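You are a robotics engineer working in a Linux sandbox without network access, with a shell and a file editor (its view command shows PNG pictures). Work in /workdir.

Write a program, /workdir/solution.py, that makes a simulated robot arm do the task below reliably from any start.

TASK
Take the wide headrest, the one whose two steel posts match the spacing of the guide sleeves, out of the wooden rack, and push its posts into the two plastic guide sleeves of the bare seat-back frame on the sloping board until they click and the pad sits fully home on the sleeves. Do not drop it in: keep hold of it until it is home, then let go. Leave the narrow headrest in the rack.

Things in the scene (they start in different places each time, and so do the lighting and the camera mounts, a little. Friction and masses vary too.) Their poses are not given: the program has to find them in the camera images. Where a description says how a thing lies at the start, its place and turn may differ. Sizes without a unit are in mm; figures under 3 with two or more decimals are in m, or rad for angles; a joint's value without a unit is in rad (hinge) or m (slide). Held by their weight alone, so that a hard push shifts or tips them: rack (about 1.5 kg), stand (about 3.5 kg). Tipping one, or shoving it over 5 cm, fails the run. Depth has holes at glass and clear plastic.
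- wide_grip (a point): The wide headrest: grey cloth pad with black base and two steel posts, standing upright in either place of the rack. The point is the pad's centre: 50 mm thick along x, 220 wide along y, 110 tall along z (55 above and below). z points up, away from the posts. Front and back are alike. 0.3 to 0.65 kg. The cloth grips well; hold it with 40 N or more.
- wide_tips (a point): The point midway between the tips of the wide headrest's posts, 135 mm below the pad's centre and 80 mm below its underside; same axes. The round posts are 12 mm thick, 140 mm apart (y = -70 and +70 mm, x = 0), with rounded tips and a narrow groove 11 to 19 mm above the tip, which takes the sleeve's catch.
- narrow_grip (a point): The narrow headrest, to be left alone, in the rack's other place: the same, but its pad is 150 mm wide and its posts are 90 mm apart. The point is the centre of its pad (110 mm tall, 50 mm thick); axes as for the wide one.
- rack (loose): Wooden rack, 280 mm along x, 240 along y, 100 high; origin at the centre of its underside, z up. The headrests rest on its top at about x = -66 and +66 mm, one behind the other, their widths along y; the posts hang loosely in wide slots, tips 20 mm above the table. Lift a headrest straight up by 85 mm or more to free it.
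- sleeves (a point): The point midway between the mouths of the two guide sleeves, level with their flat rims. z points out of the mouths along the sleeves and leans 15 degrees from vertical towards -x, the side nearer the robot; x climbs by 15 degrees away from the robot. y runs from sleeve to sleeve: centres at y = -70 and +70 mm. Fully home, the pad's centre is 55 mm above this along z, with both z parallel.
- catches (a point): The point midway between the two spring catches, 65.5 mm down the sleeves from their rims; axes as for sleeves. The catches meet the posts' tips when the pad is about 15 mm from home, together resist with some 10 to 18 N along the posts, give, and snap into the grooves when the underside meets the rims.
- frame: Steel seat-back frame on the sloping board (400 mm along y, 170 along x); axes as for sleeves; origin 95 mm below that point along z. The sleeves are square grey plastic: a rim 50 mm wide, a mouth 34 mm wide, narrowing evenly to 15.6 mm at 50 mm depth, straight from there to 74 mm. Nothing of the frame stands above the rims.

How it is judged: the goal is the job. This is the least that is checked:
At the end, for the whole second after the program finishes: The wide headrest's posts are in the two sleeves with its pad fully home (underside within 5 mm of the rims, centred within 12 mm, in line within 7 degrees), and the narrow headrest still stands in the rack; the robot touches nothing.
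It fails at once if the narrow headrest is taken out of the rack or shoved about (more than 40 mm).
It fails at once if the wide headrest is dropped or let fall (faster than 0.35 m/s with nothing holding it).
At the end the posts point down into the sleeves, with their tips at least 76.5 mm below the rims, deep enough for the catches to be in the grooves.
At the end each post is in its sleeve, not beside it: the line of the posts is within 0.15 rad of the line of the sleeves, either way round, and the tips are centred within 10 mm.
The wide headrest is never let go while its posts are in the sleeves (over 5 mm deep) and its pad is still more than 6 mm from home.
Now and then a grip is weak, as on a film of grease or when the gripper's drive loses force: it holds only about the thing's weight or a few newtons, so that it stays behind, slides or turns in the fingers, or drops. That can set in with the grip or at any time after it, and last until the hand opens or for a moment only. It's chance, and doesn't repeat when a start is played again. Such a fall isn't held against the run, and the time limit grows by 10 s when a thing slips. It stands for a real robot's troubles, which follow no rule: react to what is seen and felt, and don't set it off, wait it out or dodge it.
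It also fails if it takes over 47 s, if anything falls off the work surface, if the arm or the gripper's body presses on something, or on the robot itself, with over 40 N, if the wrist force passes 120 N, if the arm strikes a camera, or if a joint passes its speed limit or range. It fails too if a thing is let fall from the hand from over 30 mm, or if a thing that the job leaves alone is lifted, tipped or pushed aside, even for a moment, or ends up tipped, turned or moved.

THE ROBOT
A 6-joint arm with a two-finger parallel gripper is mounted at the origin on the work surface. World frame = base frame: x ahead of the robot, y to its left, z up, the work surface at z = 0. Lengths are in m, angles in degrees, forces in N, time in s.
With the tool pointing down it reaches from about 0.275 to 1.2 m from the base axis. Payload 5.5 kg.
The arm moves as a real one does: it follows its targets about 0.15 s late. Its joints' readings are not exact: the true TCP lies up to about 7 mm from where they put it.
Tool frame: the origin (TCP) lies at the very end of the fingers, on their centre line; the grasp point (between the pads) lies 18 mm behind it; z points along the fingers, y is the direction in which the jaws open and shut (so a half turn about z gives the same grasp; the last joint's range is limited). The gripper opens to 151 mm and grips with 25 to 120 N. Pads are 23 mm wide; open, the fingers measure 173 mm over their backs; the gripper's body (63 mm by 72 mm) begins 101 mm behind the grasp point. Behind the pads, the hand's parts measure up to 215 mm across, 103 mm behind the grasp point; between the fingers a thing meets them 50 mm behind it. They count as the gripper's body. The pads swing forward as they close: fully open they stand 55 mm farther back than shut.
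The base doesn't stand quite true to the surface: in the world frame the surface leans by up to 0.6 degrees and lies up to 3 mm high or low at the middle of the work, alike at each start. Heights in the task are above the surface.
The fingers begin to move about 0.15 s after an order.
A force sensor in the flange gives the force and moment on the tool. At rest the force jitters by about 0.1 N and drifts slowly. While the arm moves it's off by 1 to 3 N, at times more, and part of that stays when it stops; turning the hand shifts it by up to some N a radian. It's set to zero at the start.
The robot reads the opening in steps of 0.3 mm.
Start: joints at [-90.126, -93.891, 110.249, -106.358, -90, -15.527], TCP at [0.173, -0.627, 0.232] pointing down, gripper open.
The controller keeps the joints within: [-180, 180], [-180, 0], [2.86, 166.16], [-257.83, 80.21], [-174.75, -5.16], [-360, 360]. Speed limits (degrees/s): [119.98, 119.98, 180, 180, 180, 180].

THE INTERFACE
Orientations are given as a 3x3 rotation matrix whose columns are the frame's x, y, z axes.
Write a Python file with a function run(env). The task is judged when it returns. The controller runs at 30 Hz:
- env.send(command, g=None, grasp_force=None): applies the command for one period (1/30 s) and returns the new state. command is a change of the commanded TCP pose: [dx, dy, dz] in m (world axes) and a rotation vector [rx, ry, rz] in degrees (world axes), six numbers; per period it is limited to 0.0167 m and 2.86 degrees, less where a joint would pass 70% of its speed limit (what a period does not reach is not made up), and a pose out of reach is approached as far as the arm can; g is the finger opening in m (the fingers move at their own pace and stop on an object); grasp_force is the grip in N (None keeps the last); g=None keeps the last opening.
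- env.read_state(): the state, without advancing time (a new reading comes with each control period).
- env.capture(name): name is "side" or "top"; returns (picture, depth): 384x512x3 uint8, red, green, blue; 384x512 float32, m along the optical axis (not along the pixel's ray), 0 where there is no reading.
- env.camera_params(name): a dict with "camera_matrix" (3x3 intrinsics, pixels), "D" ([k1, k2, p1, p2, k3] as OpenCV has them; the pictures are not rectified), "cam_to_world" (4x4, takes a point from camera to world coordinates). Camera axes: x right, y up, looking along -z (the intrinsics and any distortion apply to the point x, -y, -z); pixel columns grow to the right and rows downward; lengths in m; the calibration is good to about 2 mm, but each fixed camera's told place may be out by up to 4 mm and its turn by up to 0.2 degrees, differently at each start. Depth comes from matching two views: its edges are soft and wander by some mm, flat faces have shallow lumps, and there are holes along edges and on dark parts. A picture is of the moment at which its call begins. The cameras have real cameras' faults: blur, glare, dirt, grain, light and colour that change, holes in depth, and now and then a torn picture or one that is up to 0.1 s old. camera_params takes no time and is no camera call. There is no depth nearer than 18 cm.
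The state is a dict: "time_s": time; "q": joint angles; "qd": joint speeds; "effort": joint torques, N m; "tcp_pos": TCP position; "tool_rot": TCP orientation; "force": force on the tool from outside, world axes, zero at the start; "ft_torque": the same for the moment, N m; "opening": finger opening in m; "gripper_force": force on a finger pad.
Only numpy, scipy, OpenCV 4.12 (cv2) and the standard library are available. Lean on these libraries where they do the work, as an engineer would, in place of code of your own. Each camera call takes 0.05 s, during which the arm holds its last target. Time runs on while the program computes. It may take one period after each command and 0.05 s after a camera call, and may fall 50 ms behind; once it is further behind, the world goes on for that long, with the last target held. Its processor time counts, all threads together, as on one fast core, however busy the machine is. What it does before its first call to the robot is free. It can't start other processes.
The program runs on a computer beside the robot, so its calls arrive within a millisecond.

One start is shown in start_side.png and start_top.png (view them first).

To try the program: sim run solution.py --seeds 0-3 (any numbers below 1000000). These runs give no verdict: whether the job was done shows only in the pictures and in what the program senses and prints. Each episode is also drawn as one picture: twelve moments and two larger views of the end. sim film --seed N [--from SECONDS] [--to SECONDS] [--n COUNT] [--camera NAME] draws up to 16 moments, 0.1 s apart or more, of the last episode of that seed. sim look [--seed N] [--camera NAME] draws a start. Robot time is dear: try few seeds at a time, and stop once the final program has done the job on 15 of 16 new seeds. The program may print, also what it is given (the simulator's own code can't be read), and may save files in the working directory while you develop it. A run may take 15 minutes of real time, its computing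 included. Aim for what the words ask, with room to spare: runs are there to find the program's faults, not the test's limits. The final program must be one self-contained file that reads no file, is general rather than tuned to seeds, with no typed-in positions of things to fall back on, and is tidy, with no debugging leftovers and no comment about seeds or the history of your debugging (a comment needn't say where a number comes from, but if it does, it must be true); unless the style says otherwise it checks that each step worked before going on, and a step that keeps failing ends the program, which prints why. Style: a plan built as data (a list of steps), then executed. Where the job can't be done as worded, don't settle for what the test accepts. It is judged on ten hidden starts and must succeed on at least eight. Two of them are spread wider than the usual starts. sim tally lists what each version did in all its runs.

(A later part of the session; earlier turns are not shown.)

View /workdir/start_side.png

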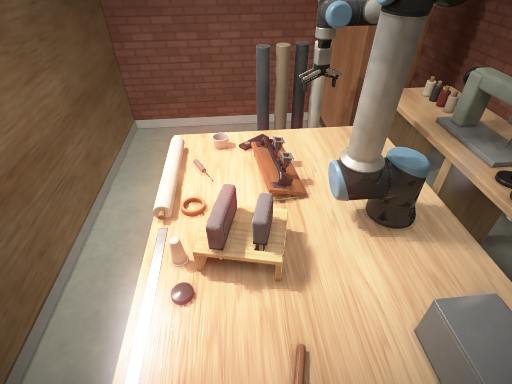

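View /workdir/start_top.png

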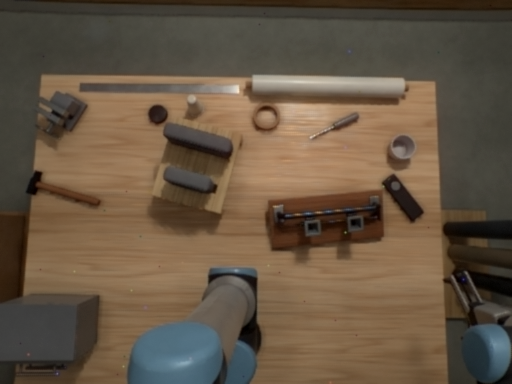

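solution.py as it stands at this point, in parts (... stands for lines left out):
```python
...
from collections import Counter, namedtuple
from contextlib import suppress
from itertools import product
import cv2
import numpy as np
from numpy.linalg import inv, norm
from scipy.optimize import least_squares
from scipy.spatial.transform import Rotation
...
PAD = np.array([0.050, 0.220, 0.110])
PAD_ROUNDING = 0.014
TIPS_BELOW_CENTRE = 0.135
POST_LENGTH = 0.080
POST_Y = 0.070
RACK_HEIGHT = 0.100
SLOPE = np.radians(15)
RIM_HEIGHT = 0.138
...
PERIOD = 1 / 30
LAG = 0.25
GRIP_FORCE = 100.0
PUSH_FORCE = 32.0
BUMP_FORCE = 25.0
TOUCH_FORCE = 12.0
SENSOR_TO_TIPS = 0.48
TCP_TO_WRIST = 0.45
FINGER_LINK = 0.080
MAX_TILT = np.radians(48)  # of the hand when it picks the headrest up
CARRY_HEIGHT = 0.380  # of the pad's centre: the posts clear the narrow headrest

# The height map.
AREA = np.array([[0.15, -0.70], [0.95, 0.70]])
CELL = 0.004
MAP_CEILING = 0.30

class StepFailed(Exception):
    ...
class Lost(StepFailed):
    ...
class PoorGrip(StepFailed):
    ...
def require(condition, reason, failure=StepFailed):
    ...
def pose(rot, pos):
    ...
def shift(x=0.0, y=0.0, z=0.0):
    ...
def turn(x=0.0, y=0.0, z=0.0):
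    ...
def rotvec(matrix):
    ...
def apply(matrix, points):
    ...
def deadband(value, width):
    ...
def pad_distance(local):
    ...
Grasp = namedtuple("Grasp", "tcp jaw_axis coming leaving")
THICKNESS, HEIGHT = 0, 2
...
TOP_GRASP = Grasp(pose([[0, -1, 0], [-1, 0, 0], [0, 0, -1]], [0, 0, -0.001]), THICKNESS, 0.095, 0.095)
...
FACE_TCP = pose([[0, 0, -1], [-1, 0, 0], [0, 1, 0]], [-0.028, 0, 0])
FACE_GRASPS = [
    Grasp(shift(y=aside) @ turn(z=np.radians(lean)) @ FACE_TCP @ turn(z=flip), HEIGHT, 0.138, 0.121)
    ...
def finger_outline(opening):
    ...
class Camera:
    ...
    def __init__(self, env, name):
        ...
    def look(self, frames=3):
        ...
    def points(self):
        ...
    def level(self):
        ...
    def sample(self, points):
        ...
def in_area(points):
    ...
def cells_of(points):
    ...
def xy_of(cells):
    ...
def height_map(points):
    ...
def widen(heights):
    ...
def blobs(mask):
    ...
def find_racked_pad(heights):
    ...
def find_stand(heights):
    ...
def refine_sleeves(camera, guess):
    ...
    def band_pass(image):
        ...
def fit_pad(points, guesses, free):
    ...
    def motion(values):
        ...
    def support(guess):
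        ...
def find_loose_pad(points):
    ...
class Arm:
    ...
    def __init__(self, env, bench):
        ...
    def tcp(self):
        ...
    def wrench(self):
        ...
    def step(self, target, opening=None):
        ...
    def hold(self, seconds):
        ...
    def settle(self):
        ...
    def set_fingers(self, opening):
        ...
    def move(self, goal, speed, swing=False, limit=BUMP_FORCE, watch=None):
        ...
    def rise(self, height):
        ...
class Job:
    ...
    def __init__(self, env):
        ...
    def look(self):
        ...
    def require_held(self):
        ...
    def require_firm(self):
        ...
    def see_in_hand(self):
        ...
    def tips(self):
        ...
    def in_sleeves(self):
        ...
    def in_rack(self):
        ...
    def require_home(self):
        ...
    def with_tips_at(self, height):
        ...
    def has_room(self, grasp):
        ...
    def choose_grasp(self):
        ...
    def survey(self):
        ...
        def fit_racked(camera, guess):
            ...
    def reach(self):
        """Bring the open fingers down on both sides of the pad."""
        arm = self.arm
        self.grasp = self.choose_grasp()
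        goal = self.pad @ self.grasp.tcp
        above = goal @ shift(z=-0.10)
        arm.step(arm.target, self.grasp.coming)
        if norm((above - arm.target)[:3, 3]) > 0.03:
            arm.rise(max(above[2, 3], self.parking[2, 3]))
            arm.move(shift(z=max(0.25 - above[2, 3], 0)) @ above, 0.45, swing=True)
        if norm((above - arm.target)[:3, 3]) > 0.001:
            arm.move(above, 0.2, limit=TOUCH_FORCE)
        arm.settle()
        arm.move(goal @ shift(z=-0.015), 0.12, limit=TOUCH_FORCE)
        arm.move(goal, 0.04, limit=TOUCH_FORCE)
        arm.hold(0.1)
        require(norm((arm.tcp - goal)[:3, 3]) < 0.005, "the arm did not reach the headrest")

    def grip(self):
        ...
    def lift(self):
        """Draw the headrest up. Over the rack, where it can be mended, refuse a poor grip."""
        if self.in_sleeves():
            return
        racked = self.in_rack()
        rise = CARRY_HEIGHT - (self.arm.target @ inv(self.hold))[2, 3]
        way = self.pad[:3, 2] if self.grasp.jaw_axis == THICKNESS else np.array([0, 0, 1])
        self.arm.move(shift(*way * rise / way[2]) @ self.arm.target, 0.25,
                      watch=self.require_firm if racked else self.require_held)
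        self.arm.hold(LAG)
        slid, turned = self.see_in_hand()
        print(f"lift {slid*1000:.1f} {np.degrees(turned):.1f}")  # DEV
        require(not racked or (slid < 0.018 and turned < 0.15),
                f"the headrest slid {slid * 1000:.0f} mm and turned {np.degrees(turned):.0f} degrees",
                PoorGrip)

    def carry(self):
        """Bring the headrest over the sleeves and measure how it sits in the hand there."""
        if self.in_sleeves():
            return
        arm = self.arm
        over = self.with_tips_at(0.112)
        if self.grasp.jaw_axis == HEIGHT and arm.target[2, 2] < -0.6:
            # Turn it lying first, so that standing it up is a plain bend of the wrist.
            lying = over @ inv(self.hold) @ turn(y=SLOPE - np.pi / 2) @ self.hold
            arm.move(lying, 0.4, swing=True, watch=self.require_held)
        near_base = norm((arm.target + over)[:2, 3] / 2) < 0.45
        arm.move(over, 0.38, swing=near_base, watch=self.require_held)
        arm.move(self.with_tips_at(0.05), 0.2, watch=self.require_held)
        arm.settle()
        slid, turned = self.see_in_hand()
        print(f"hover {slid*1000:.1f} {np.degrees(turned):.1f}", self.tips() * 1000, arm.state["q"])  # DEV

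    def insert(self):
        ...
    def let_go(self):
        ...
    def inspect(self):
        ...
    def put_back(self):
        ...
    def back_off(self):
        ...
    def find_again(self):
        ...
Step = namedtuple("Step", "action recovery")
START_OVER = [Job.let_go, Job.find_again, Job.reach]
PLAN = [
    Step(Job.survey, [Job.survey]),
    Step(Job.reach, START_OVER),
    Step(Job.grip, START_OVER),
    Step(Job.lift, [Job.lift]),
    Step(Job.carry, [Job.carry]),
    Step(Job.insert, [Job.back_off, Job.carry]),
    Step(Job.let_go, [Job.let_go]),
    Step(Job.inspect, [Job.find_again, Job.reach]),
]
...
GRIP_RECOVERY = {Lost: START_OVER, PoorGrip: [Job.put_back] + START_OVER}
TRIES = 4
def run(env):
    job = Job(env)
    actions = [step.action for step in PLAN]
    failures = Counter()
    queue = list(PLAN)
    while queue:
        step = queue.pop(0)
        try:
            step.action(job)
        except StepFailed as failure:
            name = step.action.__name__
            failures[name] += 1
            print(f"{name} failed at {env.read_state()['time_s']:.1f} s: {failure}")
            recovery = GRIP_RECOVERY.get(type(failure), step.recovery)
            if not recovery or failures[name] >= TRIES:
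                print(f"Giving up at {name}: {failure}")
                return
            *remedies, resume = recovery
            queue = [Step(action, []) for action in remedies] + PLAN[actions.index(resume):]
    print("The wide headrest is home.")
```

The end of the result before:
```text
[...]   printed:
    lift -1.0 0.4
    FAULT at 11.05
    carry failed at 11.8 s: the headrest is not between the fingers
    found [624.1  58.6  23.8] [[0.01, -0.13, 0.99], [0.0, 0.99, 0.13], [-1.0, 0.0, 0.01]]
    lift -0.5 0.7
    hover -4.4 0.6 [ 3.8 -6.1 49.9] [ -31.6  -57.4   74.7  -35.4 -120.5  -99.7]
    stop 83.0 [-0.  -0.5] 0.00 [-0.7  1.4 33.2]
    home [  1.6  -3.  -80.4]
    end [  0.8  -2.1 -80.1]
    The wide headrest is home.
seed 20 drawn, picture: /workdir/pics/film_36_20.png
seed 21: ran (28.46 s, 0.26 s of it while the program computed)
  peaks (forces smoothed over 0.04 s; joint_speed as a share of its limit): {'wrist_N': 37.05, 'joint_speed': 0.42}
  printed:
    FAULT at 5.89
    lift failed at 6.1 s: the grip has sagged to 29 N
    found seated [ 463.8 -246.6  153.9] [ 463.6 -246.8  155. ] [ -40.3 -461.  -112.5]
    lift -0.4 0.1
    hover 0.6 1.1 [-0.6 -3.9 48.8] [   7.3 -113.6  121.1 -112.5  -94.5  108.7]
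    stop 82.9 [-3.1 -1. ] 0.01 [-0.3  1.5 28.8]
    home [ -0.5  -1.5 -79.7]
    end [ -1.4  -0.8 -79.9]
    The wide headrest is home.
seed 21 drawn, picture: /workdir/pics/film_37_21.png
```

```bash
cd /workdir; cp solution.py with_prints.py; python3 - <<'E'
s=''.join(l for l in open('solution.py') if '# DEV' not in l)
def rep(a,b):
    global s
    assert s.count(a)==1,(s.count(a),a); s=s.replace(a,b)
rep('''        """Draw the headrest up. Over the rack, where it can be mended, refuse a poor grip."""''',
'''        """Draw the headrest up. Over the rack, refuse a poor grip while there is time for another."""''')
rep("        racked = self.in_rack()\n","        choosy = self.in_rack() and self.arm.state[\"time_s\"] < LAST_REGRIP\n")
rep("self.require_firm if racked else","self.require_firm if choosy else")
rep("require(not racked or","require(not choosy or")
rep("CARRY_HEIGHT = 0.380","LAST_REGRIP = 19.0  # after this time a new grip would leave too little for the rest\nCARRY_HEIGHT = 0.380")
rep('''        arm.settle()
        slid, turned = self.see_in_hand()
''','''        arm.settle()
        self.see_in_hand()
''')
rep('''    print("The wide headrest is home.")''','''    x, y, z = job.tips() * 1000
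    print(f"The wide headrest is home: tips {-z:.1f} mm deep, off centre by ({x:.1f}, {y:.1f}) mm.")''')
open('solution.py','w').write(s)
E
cat solution.py; awk 'length>104' solution.py
```

```text
"""Take the wide headrest out of the rack and push it home in the seat frame's sleeves.

Poses are 4x4 matrices in the bench frame: the world frame levelled to the work surface.
A headrest's pose is that of its pad's centre. Units are m, rad, N and s.
"""
from collections import Counter, namedtuple
from contextlib import suppress
from itertools import product

import cv2
import numpy as np
from numpy.linalg import inv, norm
from scipy.optimize import least_squares
from scipy.spatial.transform import Rotation

# The things.
PAD = np.array([0.050, 0.220, 0.110])
PAD_ROUNDING = 0.014
TIPS_BELOW_CENTRE = 0.135
POST_LENGTH = 0.080
POST_Y = 0.070
RACK_HEIGHT = 0.100
SLOPE = np.radians(15)
RIM_HEIGHT = 0.138

# The robot.
PERIOD = 1 / 30
LAG = 0.25
GRIP_FORCE = 100.0
PUSH_FORCE = 32.0
BUMP_FORCE = 25.0
TOUCH_FORCE = 12.0
SENSOR_TO_TIPS = 0.48
TCP_TO_WRIST = 0.45
FINGER_LINK = 0.080
MAX_TILT = np.radians(48)  # of the hand when it picks the headrest up
LAST_REGRIP = 19.0  # after this time a new grip would leave too little for the rest
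CARRY_HEIGHT = 0.380  # of the pad's centre: the posts clear the narrow headrest

# The height map.
AREA = np.array([[0.15, -0.70], [0.95, 0.70]])
CELL = 0.004
MAP_CEILING = 0.30


class StepFailed(Exception):
    """A step's check did not pass."""


class Lost(StepFailed):
    """The headrest is not in the hand."""


class PoorGrip(StepFailed):
    """The headrest is held too badly to be carried away from the rack."""


def require(condition, reason, failure=StepFailed):
    if not condition:
        raise failure(reason)


# ---------------------------------------------------------------- geometry

def pose(rot, pos):
    matrix = np.eye(4)
    matrix[:3, :3], matrix[:3, 3] = rot, pos
    return matrix


def shift(x=0.0, y=0.0, z=0.0):
    return pose(np.eye(3), [x, y, z])


def turn(x=0.0, y=0.0, z=0.0):
    return pose(Rotation.from_rotvec([x, y, z]).as_matrix(), np.zeros(3))


def rotvec(matrix):
    return Rotation.from_matrix(matrix[:3, :3]).as_rotvec()


def apply(matrix, points):
    return points @ matrix[:3, :3].T + matrix[:3, 3]


def deadband(value, width):
    return value - np.clip(value, -width, width)


def pad_distance(local):
    """Signed distance from points in the pad's frame to its surface, a rounded box."""
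    q = abs(local) - PAD / 2 + PAD_ROUNDING
    return norm(np.maximum(q, 0), axis=1) + np.minimum(q.max(axis=1), 0) - PAD_ROUNDING


# A way to hold the pad: the TCP in the pad's frame, the pad's axis between the jaws,
# and the openings for coming and for leaving.
Grasp = namedtuple("Grasp", "tcp jaw_axis coming leaving")
THICKNESS, HEIGHT = 0, 2

# From the top, and so deep that if the fingers slide during the push, the palm soon takes over.
TOP_GRASP = Grasp(pose([[0, -1, 0], [-1, 0, 0], [0, 0, -1]], [0, 0, -0.001]), THICKNESS, 0.095, 0.095)

# For a headrest that has fallen over: from a face, with one finger between the posts.
# It may lean or lie aside only so far that this finger still fits between the sleeves.
FACE_TCP = pose([[0, 0, -1], [-1, 0, 0], [0, 1, 0]], [-0.028, 0, 0])
FACE_GRASPS = [
    Grasp(shift(y=aside) @ turn(z=np.radians(lean)) @ FACE_TCP @ turn(z=flip), HEIGHT, 0.138, 0.121)
    for lean, aside in ((0, 0), (0, 0.018), (0, -0.018), (15, 0), (-15, 0), (30, 0), (-30, 0))
    for flip in (0, np.pi)]


def finger_outline(opening):
    """The fingers' tips and knuckles in the tool frame. They swing back as they open."""
    half = opening / 2
    back = FINGER_LINK - np.sqrt(FINGER_LINK ** 2 - half ** 2)
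    return np.array([(x, side * y, z) for x, side, (y, z) in product(
        (-0.008, 0.008), (-1, 1), ((half + 0.005, -back), (half + 0.026, -back - 0.05)))])


# ---------------------------------------------------------------- seeing

class Camera:
    """A fixed camera and its latest view, the median of a few frames."""

    def __init__(self, env, name):
        self.env, self.name = env, name
        params = env.camera_params(name)
        self.matrix, self.distortion = np.array(params["camera_matrix"]), np.array(params["D"])
        self.told_pose = np.array(params["cam_to_world"]) @ np.diag([1, -1, -1, 1])
        self.pose = self.told_pose
        pixels = np.mgrid[:384, :512][::-1].reshape(2, -1).T.astype(np.float32)
        rays = cv2.undistortPoints(pixels[:, None], self.matrix, self.distortion)[:, 0]
        self.rays = np.c_[rays, np.ones(len(rays))]
        self.pictures = self.depth = None

    def look(self, frames=3):
        self.pictures, depths = zip(*(self.env.capture(self.name) for _ in range(frames)))
        self.depth = np.sort(depths, axis=0)[frames // 2].ravel()

    def points(self):
        """The depth readings that lie over the work area."""
        p = apply(self.pose, self.rays * self.depth[:, None])
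        return p[in_area(p) & (self.depth > 0) & (p[:, 2] > -0.03)]

    def level(self):
        """Refer the camera to the work surface as it sees it; return that surface's world pose."""
        self.pose = self.told_pose
        p = self.points()
        p = p[p[:, 2] < 0.03][::5]
        require(len(p) > 500, f"the {self.name} camera does not see the work surface")
        terms = np.c_[p[:, :2], np.ones(len(p))]
        keep = np.ones(len(p), bool)
        for tolerance in (0.02, 0.01, 0.005, 0.005):
            plane = np.linalg.lstsq(terms[keep], p[keep, 2], rcond=None)[0]
            keep = abs(terms @ plane - p[:, 2]) < tolerance
        surface = shift(z=plane[2]) @ turn(plane[1], -plane[0])
        self.pose = inv(surface) @ self.told_pose
        return surface

    def sample(self, points):
        """The picture's blue channel, where grey stands out from wood, at a grid of points."""
        local = apply(inv(self.pose), points.reshape(-1, 3))
        pixels = cv2.projectPoints(local, np.zeros(3), np.zeros(3), self.matrix, self.distortion)[0]
        pixels = pixels.reshape(*points.shape[:2], 2).astype(np.float32)
        views = [cv2.remap(p[..., 2].astype(np.float32), pixels, None, cv2.INTER_CUBIC)
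                 for p in self.pictures]
        return np.median(views, axis=0)


def in_area(points):
    return ((points[:, :2] > AREA[0]) & (points[:, :2] < AREA[1])).all(axis=1)


def cells_of(points):
    return tuple(np.round((points[:, :2] - AREA[0]) / CELL).astype(int).T)


def xy_of(cells):
    return np.asarray(cells) * CELL + AREA[0]


def height_map(points):
    """The highest reading in each cell, the arm's upper parts left out."""
    points = points[points[:, 2] < MAP_CEILING]
    grid = np.full(np.round((AREA[1] - AREA[0]) / CELL).astype(int) + 1, -1, np.float32)
    np.maximum.at(grid, cells_of(points), points[:, 2])
    return np.maximum(np.where(grid < -0.5, cv2.dilate(grid, np.ones((3, 3))), grid), 0)


def widen(heights):
    return cv2.dilate(heights, np.ones((5, 5)))


def blobs(mask):
    """The xy positions of the cells of each connected patch in a map."""
    mask = cv2.morphologyEx(mask.astype(np.uint8), cv2.MORPH_OPEN, np.ones((3, 3)))
    count, labels = cv2.connectedComponents(mask)
    return [xy_of(np.argwhere(labels == label)) for label in range(1, count)]


def find_racked_pad(heights):
    """Rough pose of the wide pad, told from the narrow one by the outlines of their tops."""
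    top = RACK_HEIGHT + PAD[2]
    found = {}
    for xy in blobs(abs(heights - top) < 0.025):
        spread, axes = np.linalg.eigh(np.cov(xy.T))
        thickness, width = np.sqrt(12 * abs(spread))
        if 0.03 < thickness < 0.08 and 0.12 < width < 0.26:
            across = axes[:, 0] * np.copysign(1, axes[0, 0])
            found["wide" if width > 0.185 else "narrow"] = (
                shift(*xy.mean(axis=0), top - PAD[2] / 2) @ turn(z=np.arctan2(across[1], across[0])))
    require(len(found) == 2, "the two headrests are not seen in the rack")
    return found["wide"]


def find_stand(heights):
    """Rough pose of the sleeves, by matching a relief of board, cross tube and sleeves."""
    half = 28
    coarse = np.pad(np.minimum(heights[::2, ::2], 0.2), half)
    u, v = np.mgrid[-half:half + 1, -half:half + 1] * 2 * CELL
    matches = []
    for yaw in np.radians(np.arange(-90, 91, 3)):
        x, y = u * np.cos(yaw) + v * np.sin(yaw), v * np.cos(yaw) - u * np.sin(yaw)
        relief = ((abs(x - 0.028) < 0.082) & (abs(y) < 0.2)) * (0.042 + x * np.tan(SLOPE))
        relief[(abs(x - 0.044) < 0.012) & (abs(y) < 0.175)] = 0.105
        relief[(abs(x - 0.005) < 0.025) & (abs(abs(y) - POST_Y) < 0.025)] = 0.12
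        mask = (abs(x - 0.028) < 0.10) & (abs(y) < 0.21)
        cost = cv2.matchTemplate(coarse, relief.astype(np.float32), cv2.TM_SQDIFF,
                                 mask=mask.astype(np.float32))
        lowest, _, (col, row), _ = cv2.minMaxLoc(cost)
        matches.append((lowest / mask.sum(), yaw, 2 * row, 2 * col))
    mean_square, yaw, *cell = min(matches)
    require(mean_square < 0.035 ** 2, "the seat frame is not seen")
    return shift(*xy_of(cell), RIM_HEIGHT) @ turn(z=yaw) @ turn(y=-SLOPE)


def refine_sleeves(camera, guess):
    """Pose of the sleeves from their light square rims, in the picture laid flat on the rim plane."""
    def band_pass(image):
        return image - cv2.GaussianBlur(image, (0, 0), 6)

    size, reach, zoom = 30, 20, 5  # the flattened picture has one pixel a mm
    ring = abs(np.mgrid[-size:size + 1, -size:size + 1]).max(axis=0)
    rim = band_pass(cv2.GaussianBlur(((ring >= 17) & (ring <= 25)).astype(np.float32), (0, 0), 2.5))
    x, y = np.mgrid[-size - reach:size + reach + 1, -size - reach:size + reach + 1] / 1000
    centres = []
    for side in (-POST_Y, POST_Y):
        view = camera.sample(apply(guess, np.stack([x, y + side, 0 * x], axis=-1)))
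        score = cv2.matchTemplate(band_pass(view), rim, cv2.TM_CCOEFF_NORMED)
        score = cv2.resize(score, None, fx=zoom, fy=zoom, interpolation=cv2.INTER_CUBIC)
        _, best, _, (col, row) = cv2.minMaxLoc(score)
        require(best > 0.4, "a sleeve's rim is not seen")
        offset = ((np.array([row, col]) + 0.5) / zoom - 0.5 - reach) / 1000
        centres.append(apply(guess, np.r_[offset + [0, side], 0]))
    line = centres[1] - centres[0]
    require(abs(norm(line) - 2 * POST_Y) < 0.006, "the rims seen are not the posts' distance apart")
    middle = np.mean(centres, axis=0)
    return shift(*middle[:2], RIM_HEIGHT) @ turn(z=np.arctan2(-line[0], line[1])) @ turn(y=-SLOPE)


def fit_pad(points, guesses, free):
    """Fit the wide pad to points, starting from the best of the guesses.

    free lists the motions allowed: 0-2 along the pad's axes, 3-5 about them.
    """
    def motion(values):
        full = np.zeros(6)
        full[list(free)] = values
        return shift(*full[:3]) @ turn(*full[3:])

    def support(guess):
        return np.exp(-(pad_distance(apply(inv(guess), few)) / 0.008) ** 2).sum()

    points = points[norm(points - guesses[0][:3, 3], axis=1) < 0.2]
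    few = points[::len(points) // 400 + 1]
    pad = max(guesses, key=support)
    for reach in (0.02, 0.008):
        local = apply(inv(pad), points)
        local = local[abs(pad_distance(local)) < reach]
        require(len(local) > 150, "the wide headrest is not seen where it should be")
        fit = least_squares(lambda values: pad_distance(apply(inv(motion(values)), local)),
                            np.zeros(len(free)), loss="cauchy", f_scale=0.003, max_nfev=12)
        pad = pad @ motion(fit.x)
    distance = pad_distance(apply(inv(pad), points))
    require(np.mean(abs(distance[distance < 0.03]) < 0.007) > 0.6,
            "what is seen there does not have the wide pad's shape")
    return pad


def find_loose_pad(points):
    """Pose of the wide pad, however it lies, among points that were not there at the start."""
    patches = blobs(height_map(points) > 0.02)
    require(patches, "the wide headrest is not seen")
    middle = max(patches, key=len).mean(axis=0)
    points = points[(norm(points[:, :2] - middle, axis=1) < 0.15) & (points[:, 2] < MAP_CEILING)]
    require(len(points) > 150, "the wide headrest is not seen")
    along = np.linalg.eigh(np.cov(points.T))[1][:, 2]
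    level = Rotation.align_vectors([along, [0, 0, 1]], [[0, 1, 0], [0, 0, 1]], [100, 1])[0]
    centre = pose(level.as_matrix(), points.mean(axis=0))
    guesses = [centre @ shift(x, y, z) @ turn(y=lean) for x, y, z, lean in product(
        (0, -0.015, 0.015), (0, -0.02, 0.02), (0, -0.015, -0.03), np.radians(range(-90, 90, 15)))]
    pad = fit_pad(points, guesses, free=range(6))

    # A steep pad is taken to stand on its posts; otherwise they are looked for on both sides.
    x, y, z = apply(inv(pad), points).T
    posts = z[(abs(x) < 0.03) & (abs(abs(y) - POST_Y) < 0.015) & (abs(abs(z) - 0.105) < 0.03)]
    upward = pad[2, 2] if abs(pad[2, 2]) > 0.5 and len(posts) < 20 else -np.sign(posts).sum()
    require(upward != 0, "the wide headrest's posts are not seen")
    return pad if upward > 0 else pad @ turn(y=np.pi)


# ---------------------------------------------------------------- moving

class Arm:
    """The arm, commanded and read in the bench frame."""

    def __init__(self, env, bench):
        self.env, self.bench = env, bench
        self.state = env.read_state()
        self.target = self.tcp
        self.tare = self.wrench  # as read when last at rest in free space

    @property
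    def tcp(self):
        return inv(self.bench) @ pose(self.state["tool_rot"], self.state["tcp_pos"])

    @property
    def wrench(self):
        """Force and moment, as two rows."""
        return np.array([self.state["force"], self.state["ft_torque"]]) @ self.bench[:3, :3]

    def step(self, target, opening=None):
        old, new = self.bench @ self.target, self.bench @ target
        command = np.r_[new[:3, 3] - old[:3, 3], np.degrees(rotvec(new @ inv(old)))]
        self.state = self.env.send(command, g=opening, grasp_force=GRIP_FORCE)
        self.target = target

    def hold(self, seconds):
        """Keep still; return the mean wrench of the last few periods."""
        readings = []
        for _ in range(round(seconds / PERIOD)):
            self.step(self.target)
            readings.append(self.wrench)
        return np.mean(readings[-4:], axis=0)

    def settle(self):
        """Come to rest in free space, and allow for motion that the controller's limits cut off."""
        self.tare = self.hold(LAG + 0.1)
        miss = inv(self.target) @ self.tcp
        if norm(miss[:3, 3]) > 0.003 or norm(rotvec(miss)) > 0.01:
            self.target = self.tcp

    def set_fingers(self, opening):
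        """Move the fingers and wait until they stop; return the opening reached."""
        self.step(self.target, opening)
        self.hold(LAG)
        for _ in range(20):
            before = self.state["opening"]
            self.hold(0.1)
            if abs(self.state["opening"] - before) < 0.0005:
                break
        return self.state["opening"]

    def move(self, goal, speed, swing=False, limit=BUMP_FORCE, watch=None):
        """Move smoothly, straight or on an arc round the base; back off and fail on a bump."""
< truncated lines 368-417 >
...ef look(self):
        """Look with both cameras; return the points that are neither background nor hand."""
        for camera in (self.top, self.side):
            camera.look()
        points = np.vstack([self.top.points(), self.side.points()])
        points = points[points[:, 2] > self.background[cells_of(points)] + 0.012]
        x, y, z = apply(inv(self.arm.tcp), points).T
        hand = (abs(x) < np.where(z < -0.075, 0.06, 0.026)) & (abs(y) < 0.12) & (z < 0.006)
        return points[~hand]

    def require_held(self):
        require(abs(self.arm.state["opening"] - PAD[self.grasp.jaw_axis]) < 0.014,
                "the headrest is not between the fingers", Lost)

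    def require_firm(self):
        self.require_held()
        force = self.arm.state["gripper_force"]
        require(force > 0.9 * GRIP_FORCE, f"the grip has sagged to {force:.0f} N", PoorGrip)

    def see_in_hand(self):
        """Measure how the pad sits in the fingers; return how far it has slid and turned."""
        self.require_held()
        tcp = self.arm.tcp
        slips = product((0, -0.01, 0.01, 0.02, 0.03, 0.04), (0, -0.02, 0.02),
                        np.radians([0, -8, 8, -16, 16, -24, 24, -32, 32]))
        guesses = [tcp @ turn(y=swing) @ shift(x, 0, z) @ inv(self.grasp.tcp) for z, x, swing in slips]
        points = self.look()
        self.arm.hold(PERIOD)
        self.require_held()
        self.pad = fit_pad(points, guesses, free=(0, 1, 2, 3 + self.grasp.jaw_axis))
        self.hold = inv(self.pad) @ tcp
        slip = inv(self.hold) @ self.grasp.tcp
        return slip[2, 3], norm(rotvec(slip))

    def tips(self):
        """The posts' tips in the sleeves' frame, as last seen."""
        return (inv(self.sleeves) @ self.pad @ shift(z=-TIPS_BELOW_CENTRE))[:3, 3]

    def in_sleeves(self):
        return norm(self.tips()[:2]) < 0.025 and self.tips()[2] < 0 and self.pad[2, 2] > 0.85

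    def in_rack(self):
        return norm((self.pad - self.rack_place)[:3, 3]) < 0.025 and self.pad[2, 2] > 0.95

    def require_home(self):
        """A pad that leans in the sleeves shows as one that is off centre along x."""
        error = inv(self.sleeves @ shift(z=PAD[2] / 2)) @ self.pad
        x, y, z = error[:3, 3]
        require(z < 0.005 and abs(x) < 0.010 and abs(y) < 0.015 and error[2, 2] > np.cos(0.12),
                f"the pad is {z * 1000:.0f} mm from home, {np.hypot(x, y) * 1000:.0f} mm off centre")

    def with_tips_at(self, height):
        """The TCP pose that lines the posts up with the sleeves, their tips so far above the rims."""
        return self.sleeves @ shift(z=height + TIPS_BELOW_CENTRE) @ self.hold

    def has_room(self, grasp):
        """Whether the arm can take the pad that way without straining or touching anything."""
        tcp = self.pad @ grasp.tcp
        fingers = apply(tcp, finger_outline(grasp.coming))
        wrist = tcp @ shift(z=-TCP_TO_WRIST)
        return (tcp[2, 2] < -np.cos(MAX_TILT) and norm(wrist[:2, 3]) > 0.26 and in_area(fingers).all()
                and (fingers[:, 2] > self.background[cells_of(fingers)]).all())

    def choose_grasp(self):
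        """Choose how to take the pad as it lies."""
        if self.in_sleeves():
            # Close the fingers on the sleeves' line, which stands a leaning pad straight.
            # Across the jaws, the last hold measured is the error of the arm's readings here.
            _, y, z = apply(inv(self.sleeves), self.pad[:3, 3])
            self.pad = self.sleeves @ shift(0, y, z)
            error = self.hold[0, 3] if self.grasp.jaw_axis == THICKNESS else 0.0
            return TOP_GRASP._replace(tcp=shift(x=error) @ TOP_GRASP.tcp, coming=0.125)

        upright = self.pad[2, 2] > np.cos(MAX_TILT)
        if self.pad[0 if upright else 2, 0] < 0:  # Front and back are alike.
            self.pad = self.pad @ turn(z=np.pi)
        if self.in_rack():
            return TOP_GRASP
        least_turned = [grasp for grasp in FACE_GRASPS
                        if (self.pad @ grasp.tcp)[:3, 1] @ self.parking[:3, 1] >= 0]
        grasps = list(filter(self.has_room, [TOP_GRASP] if upright else least_turned))
        require(grasps, "the headrest has fallen where the fingers cannot get round it")
        return grasps[0]

    # The job itself.

    def survey(self):
        """Find the work surface, the sleeves and the wide headrest."""
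        self.top.look(5)
        self.side.look()
        bench, other = self.top.level(), self.side.level()
        bench[2, 3] = (bench[2, 3] + other[2, 3]) / 2
        heights = height_map(self.top.points())

        def fit_racked(camera, guess):
            points = camera.points()
            return fit_pad(points[points[:, 2] > RACK_HEIGHT + 0.015], [guess], free=(0, 1, 5))

        self.pad = self.rack_place = fit_racked(self.top, find_racked_pad(heights))
        with suppress(StepFailed):  # If it sees the pad too, tie the side camera to the top one.
            offset = (self.pad - fit_racked(self.side, self.pad))[:3, 3]
            self.side.pose = shift(*offset) @ self.side.pose

        stand = find_stand(heights)
        try:
            self.sleeves = refine_sleeves(self.top, refine_sleeves(self.top, stand))
        except StepFailed:
            self.sleeves = refine_sleeves(self.side, refine_sleeves(self.side, stand))

        xy = xy_of(np.indices(heights.shape).reshape(2, -1).T)
        local = apply(inv(self.pad), np.c_[xy, np.full(len(xy), self.pad[2, 3])])
        under_pad = (pad_distance(local) < 0.02).reshape(heights.shape)
        heights[under_pad] = np.minimum(heights[under_pad], RACK_HEIGHT)
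        self.background = widen(heights)
        self.arm = Arm(self.env, bench)
        self.parking = shift(z=0.07) @ self.arm.target

    def reach(self):
        """Bring the open fingers down on both sides of the pad."""
        arm = self.arm
        self.grasp = self.choose_grasp()
        goal = self.pad @ self.grasp.tcp
        above = goal @ shift(z=-0.10)
        arm.step(arm.target, self.grasp.coming)
        if norm((above - arm.target)[:3, 3]) > 0.03:
            arm.rise(max(above[2, 3], self.parking[2, 3]))
            arm.move(shift(z=max(0.25 - above[2, 3], 0)) @ above, 0.45, swing=True)
        if norm((above - arm.target)[:3, 3]) > 0.001:
            arm.move(above, 0.2, limit=TOUCH_FORCE)
        arm.settle()
        arm.move(goal @ shift(z=-0.015), 0.12, limit=TOUCH_FORCE)
        arm.move(goal, 0.04, limit=TOUCH_FORCE)
        arm.hold(0.1)
        require(norm((arm.tcp - goal)[:3, 3]) < 0.005, "the arm did not reach the headrest")

    def grip(self):
        self.arm.set_fingers(0.0)
        self.hold = self.grasp.tcp
        self.require_held()

    def lift(self):
        """Draw the headrest up. Over the rack, refuse a poor grip while there is time for another."""
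        if self.in_sleeves():
            return
        choosy = self.in_rack() and self.arm.state["time_s"] < LAST_REGRIP
        rise = CARRY_HEIGHT - (self.arm.target @ inv(self.hold))[2, 3]
        way = self.pad[:3, 2] if self.grasp.jaw_axis == THICKNESS else np.array([0, 0, 1])
        self.arm.move(shift(*way * rise / way[2]) @ self.arm.target, 0.25,
                      watch=self.require_firm if choosy else self.require_held)
        self.arm.hold(LAG)
        slid, turned = self.see_in_hand()
        require(not choosy or (slid < 0.018 and turned < 0.15),
                f"the headrest slid {slid * 1000:.0f} mm and turned {np.degrees(turned):.0f} degrees",
                PoorGrip)

    def carry(self):
        """Bring the headrest over the sleeves and measure how it sits in the hand there."""
        if self.in_sleeves():
            return
        arm = self.arm
        over = self.with_tips_at(0.112)
        if self.grasp.jaw_axis == HEIGHT and arm.target[2, 2] < -0.6:
            # Turn it lying first, so that standing it up is a plain bend of the wrist.
            lying = over @ inv(self.hold) @ turn(y=SLOPE - np.pi / 2) @ self.hold
            arm.move(lying, 0.4, swing=True, watch=self.require_held)
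        near_base = norm((arm.target + over)[:2, 3] / 2) < 0.45
        arm.move(over, 0.38, swing=near_base, watch=self.require_held)
        arm.move(self.with_tips_at(0.05), 0.2, watch=self.require_held)
        arm.settle()
        self.see_in_hand()

    def insert(self):
        """Push along the sleeves until the pad stops, yielding to side loads and twist."""
        arm = self.arm
        if not self.in_sleeves():
            arm.move(self.with_tips_at(0.012), 0.08, limit=TOUCH_FORCE, watch=self.require_held)
            arm.settle()
        start = arm.target
        first = (inv(self.sleeves) @ start @ inv(self.hold) @ shift(z=-TIPS_BELOW_CENTRE))[:3, 3]
        pivot = self.sleeves @ shift(*first)
        travel, yaw = np.zeros(3), 0.0
        creeping, pressed = False, 0.0
        deadline = arm.state["time_s"] + 15
        while pressed < 0.3:
            force, moment = (arm.wrench - arm.tare) @ self.sleeves[:3, :3]
            depth = -(first + travel)[2]
            self.require_held()
            require(depth > 0.015 or force[2] < 6, "the posts missed the mouths")
            require(depth < POST_LENGTH + 0.06 and arm.state["time_s"] < deadline,
                    "the push did not come to a stop")
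            creeping = creeping or depth > POST_LENGTH - 0.02 or force[2] > 8
            pressed = pressed + PERIOD if force[2] > PUSH_FORCE - 4 else 0.0

            if self.grasp.jaw_axis == THICKNESS:
                # With the sensor straight above the tips, the moment is the finer gauge.
                side_load = deadband(np.array([-moment[1], moment[0]]) / SENSOR_TO_TIPS, 0.4)
                twist = deadband(moment[2], 0.06)
            else:
                side_load, twist = deadband(force[:2], 1.5), 0.0
            give = 0.0006 if creeping else 0.0015  # m/s for each N
            travel[:2] += np.clip(give * side_load, -0.012, 0.012) * PERIOD
            yaw += np.clip(give * twist / POST_Y ** 2, -0.06, 0.06) * PERIOD
            travel[2] -= (0.0003 * (PUSH_FORCE - force[2]) if creeping else 0.022) * PERIOD
            arm.step(pivot @ shift(*travel) @ turn(z=yaw) @ inv(pivot) @ start)
        arm.step(shift(*self.sleeves[:3, 2] * 0.001) @ arm.target)
        self.see_in_hand()
        self.require_home()

    def let_go(self):
        """Open the fingers and draw the hand back along them."""
        opening = self.arm.set_fingers(self.grasp.leaving)
        require(opening > self.grasp.leaving - 0.004, "the fingers did not open")
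        self.arm.move(self.arm.target @ shift(z=-0.10), 0.2)
        self.arm.hold(LAG)

    def inspect(self):
        """See that the pad has stayed home."""
        self.pad = fit_pad(self.look(), [self.pad], free=(0, 1, 2, 3))
        self.require_home()

    # Recovery.

    def put_back(self):
        """Stand a poorly held headrest in the rack again."""
        arm = self.arm
        arm.hold(LAG)
        self.see_in_hand()
        require(norm((self.pad - self.rack_place)[:2, 3]) < 0.04, "the headrest is not over the rack")
        goal = self.rack_place @ self.hold
        height = self.pad[2, 3] - self.rack_place[2, 3]
        if height > POST_LENGTH:
            arm.move(shift(z=POST_LENGTH + 0.015) @ goal, 0.2, watch=self.require_held)
        tare = arm.hold(LAG)
        while arm.target[2, 3] > goal[2, 3] - 0.005 and (arm.wrench - tare)[0, 2] < 6:
            speed = 0.035 if arm.target[2, 3] > goal[2, 3] + 0.008 else 0.015
            arm.step(shift(z=-speed * PERIOD) @ arm.target)
            self.require_held()
        if arm.target[2, 3] > goal[2, 3] + 0.01:
            self.see_in_hand()
            require(self.in_rack(), "the posts did not go back into the slots")

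    def back_off(self):
        """Take the posts out of the sleeves for a new try; once in the catches, only ease off."""
        latched = self.in_sleeves() and self.tips()[2] < 0.008 - POST_LENGTH
        arm = self.arm
        if latched:
            arm.move(shift(*self.sleeves[:3, 2] * 0.001) @ arm.target, 0.02, limit=np.inf)
            return
        out = inv(self.sleeves) @ (self.with_tips_at(0.05) - arm.target)
        arm.move(shift(*self.sleeves[:3, 2] * max(out[2, 3], 0)) @ arm.target, 0.08,
                 limit=PUSH_FORCE + BUMP_FORCE, watch=self.require_held)
        arm.hold(LAG)
        self.see_in_hand()

    def find_again(self):
        """Find the headrest: in the rack, in the sleeves, or else anywhere, with the arm parked."""
        points = self.look()
        for seat in (self.rack_place, self.sleeves @ shift(z=PAD[2] / 2 + 0.008)):
            with suppress(StepFailed):
                self.pad = fit_pad(points, [seat], free=(0, 1, 2, 5))
                if self.in_rack() or self.in_sleeves():
                    return
        self.arm.rise(self.parking[2, 3])
        self.arm.move(self.parking, 0.45, swing=True)
        self.arm.settle()
        self.pad = find_loose_pad(self.look())
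        self.background = np.minimum(self.background, widen(height_map(self.top.points())))
        with suppress(StepFailed):  # The fall may have moved the stand, or may hide its sleeves.
            self.sleeves = refine_sleeves(self.top, self.sleeves)


# ---------------------------------------------------------------- the plan

# recovery lists the steps to take when this one fails; its last one is where the plan goes on.
Step = namedtuple("Step", "action recovery")

START_OVER = [Job.let_go, Job.find_again, Job.reach]
PLAN = [
    Step(Job.survey, [Job.survey]),
    Step(Job.reach, START_OVER),
    Step(Job.grip, START_OVER),
    Step(Job.lift, [Job.lift]),
    Step(Job.carry, [Job.carry]),
    Step(Job.insert, [Job.back_off, Job.carry]),
    Step(Job.let_go, [Job.let_go]),
    Step(Job.inspect, [Job.find_again, Job.reach]),
]
# Trouble with the grip is met in the same way at whatever step it shows.
GRIP_RECOVERY = {Lost: START_OVER, PoorGrip: [Job.put_back] + START_OVER}
TRIES = 4


def run(env):
    job = Job(env)
    actions = [step.action for step in PLAN]
    failures = Counter()
    queue = list(PLAN)
    while queue:
        step = queue.pop(0)
        try:
            step.action(job)
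        except StepFailed as failure:
            name = step.action.__name__
            failures[name] += 1
            print(f"{name} failed at {env.read_state()['time_s']:.1f} s: {failure}")
            recovery = GRIP_RECOVERY.get(type(failure), step.recovery)
            if not recovery or failures[name] >= TRIES:
                print(f"Giving up at {name}: {failure}")
                return
            *remedies, resume = recovery
            queue = [Step(action, []) for action in remedies] + PLAN[actions.index(resume):]
    x, y, z = job.tips() * 1000
    print(f"The wide headrest is home: tips {-z:.1f} mm deep, off centre by ({x:.1f}, {y:.1f}) mm.")
```

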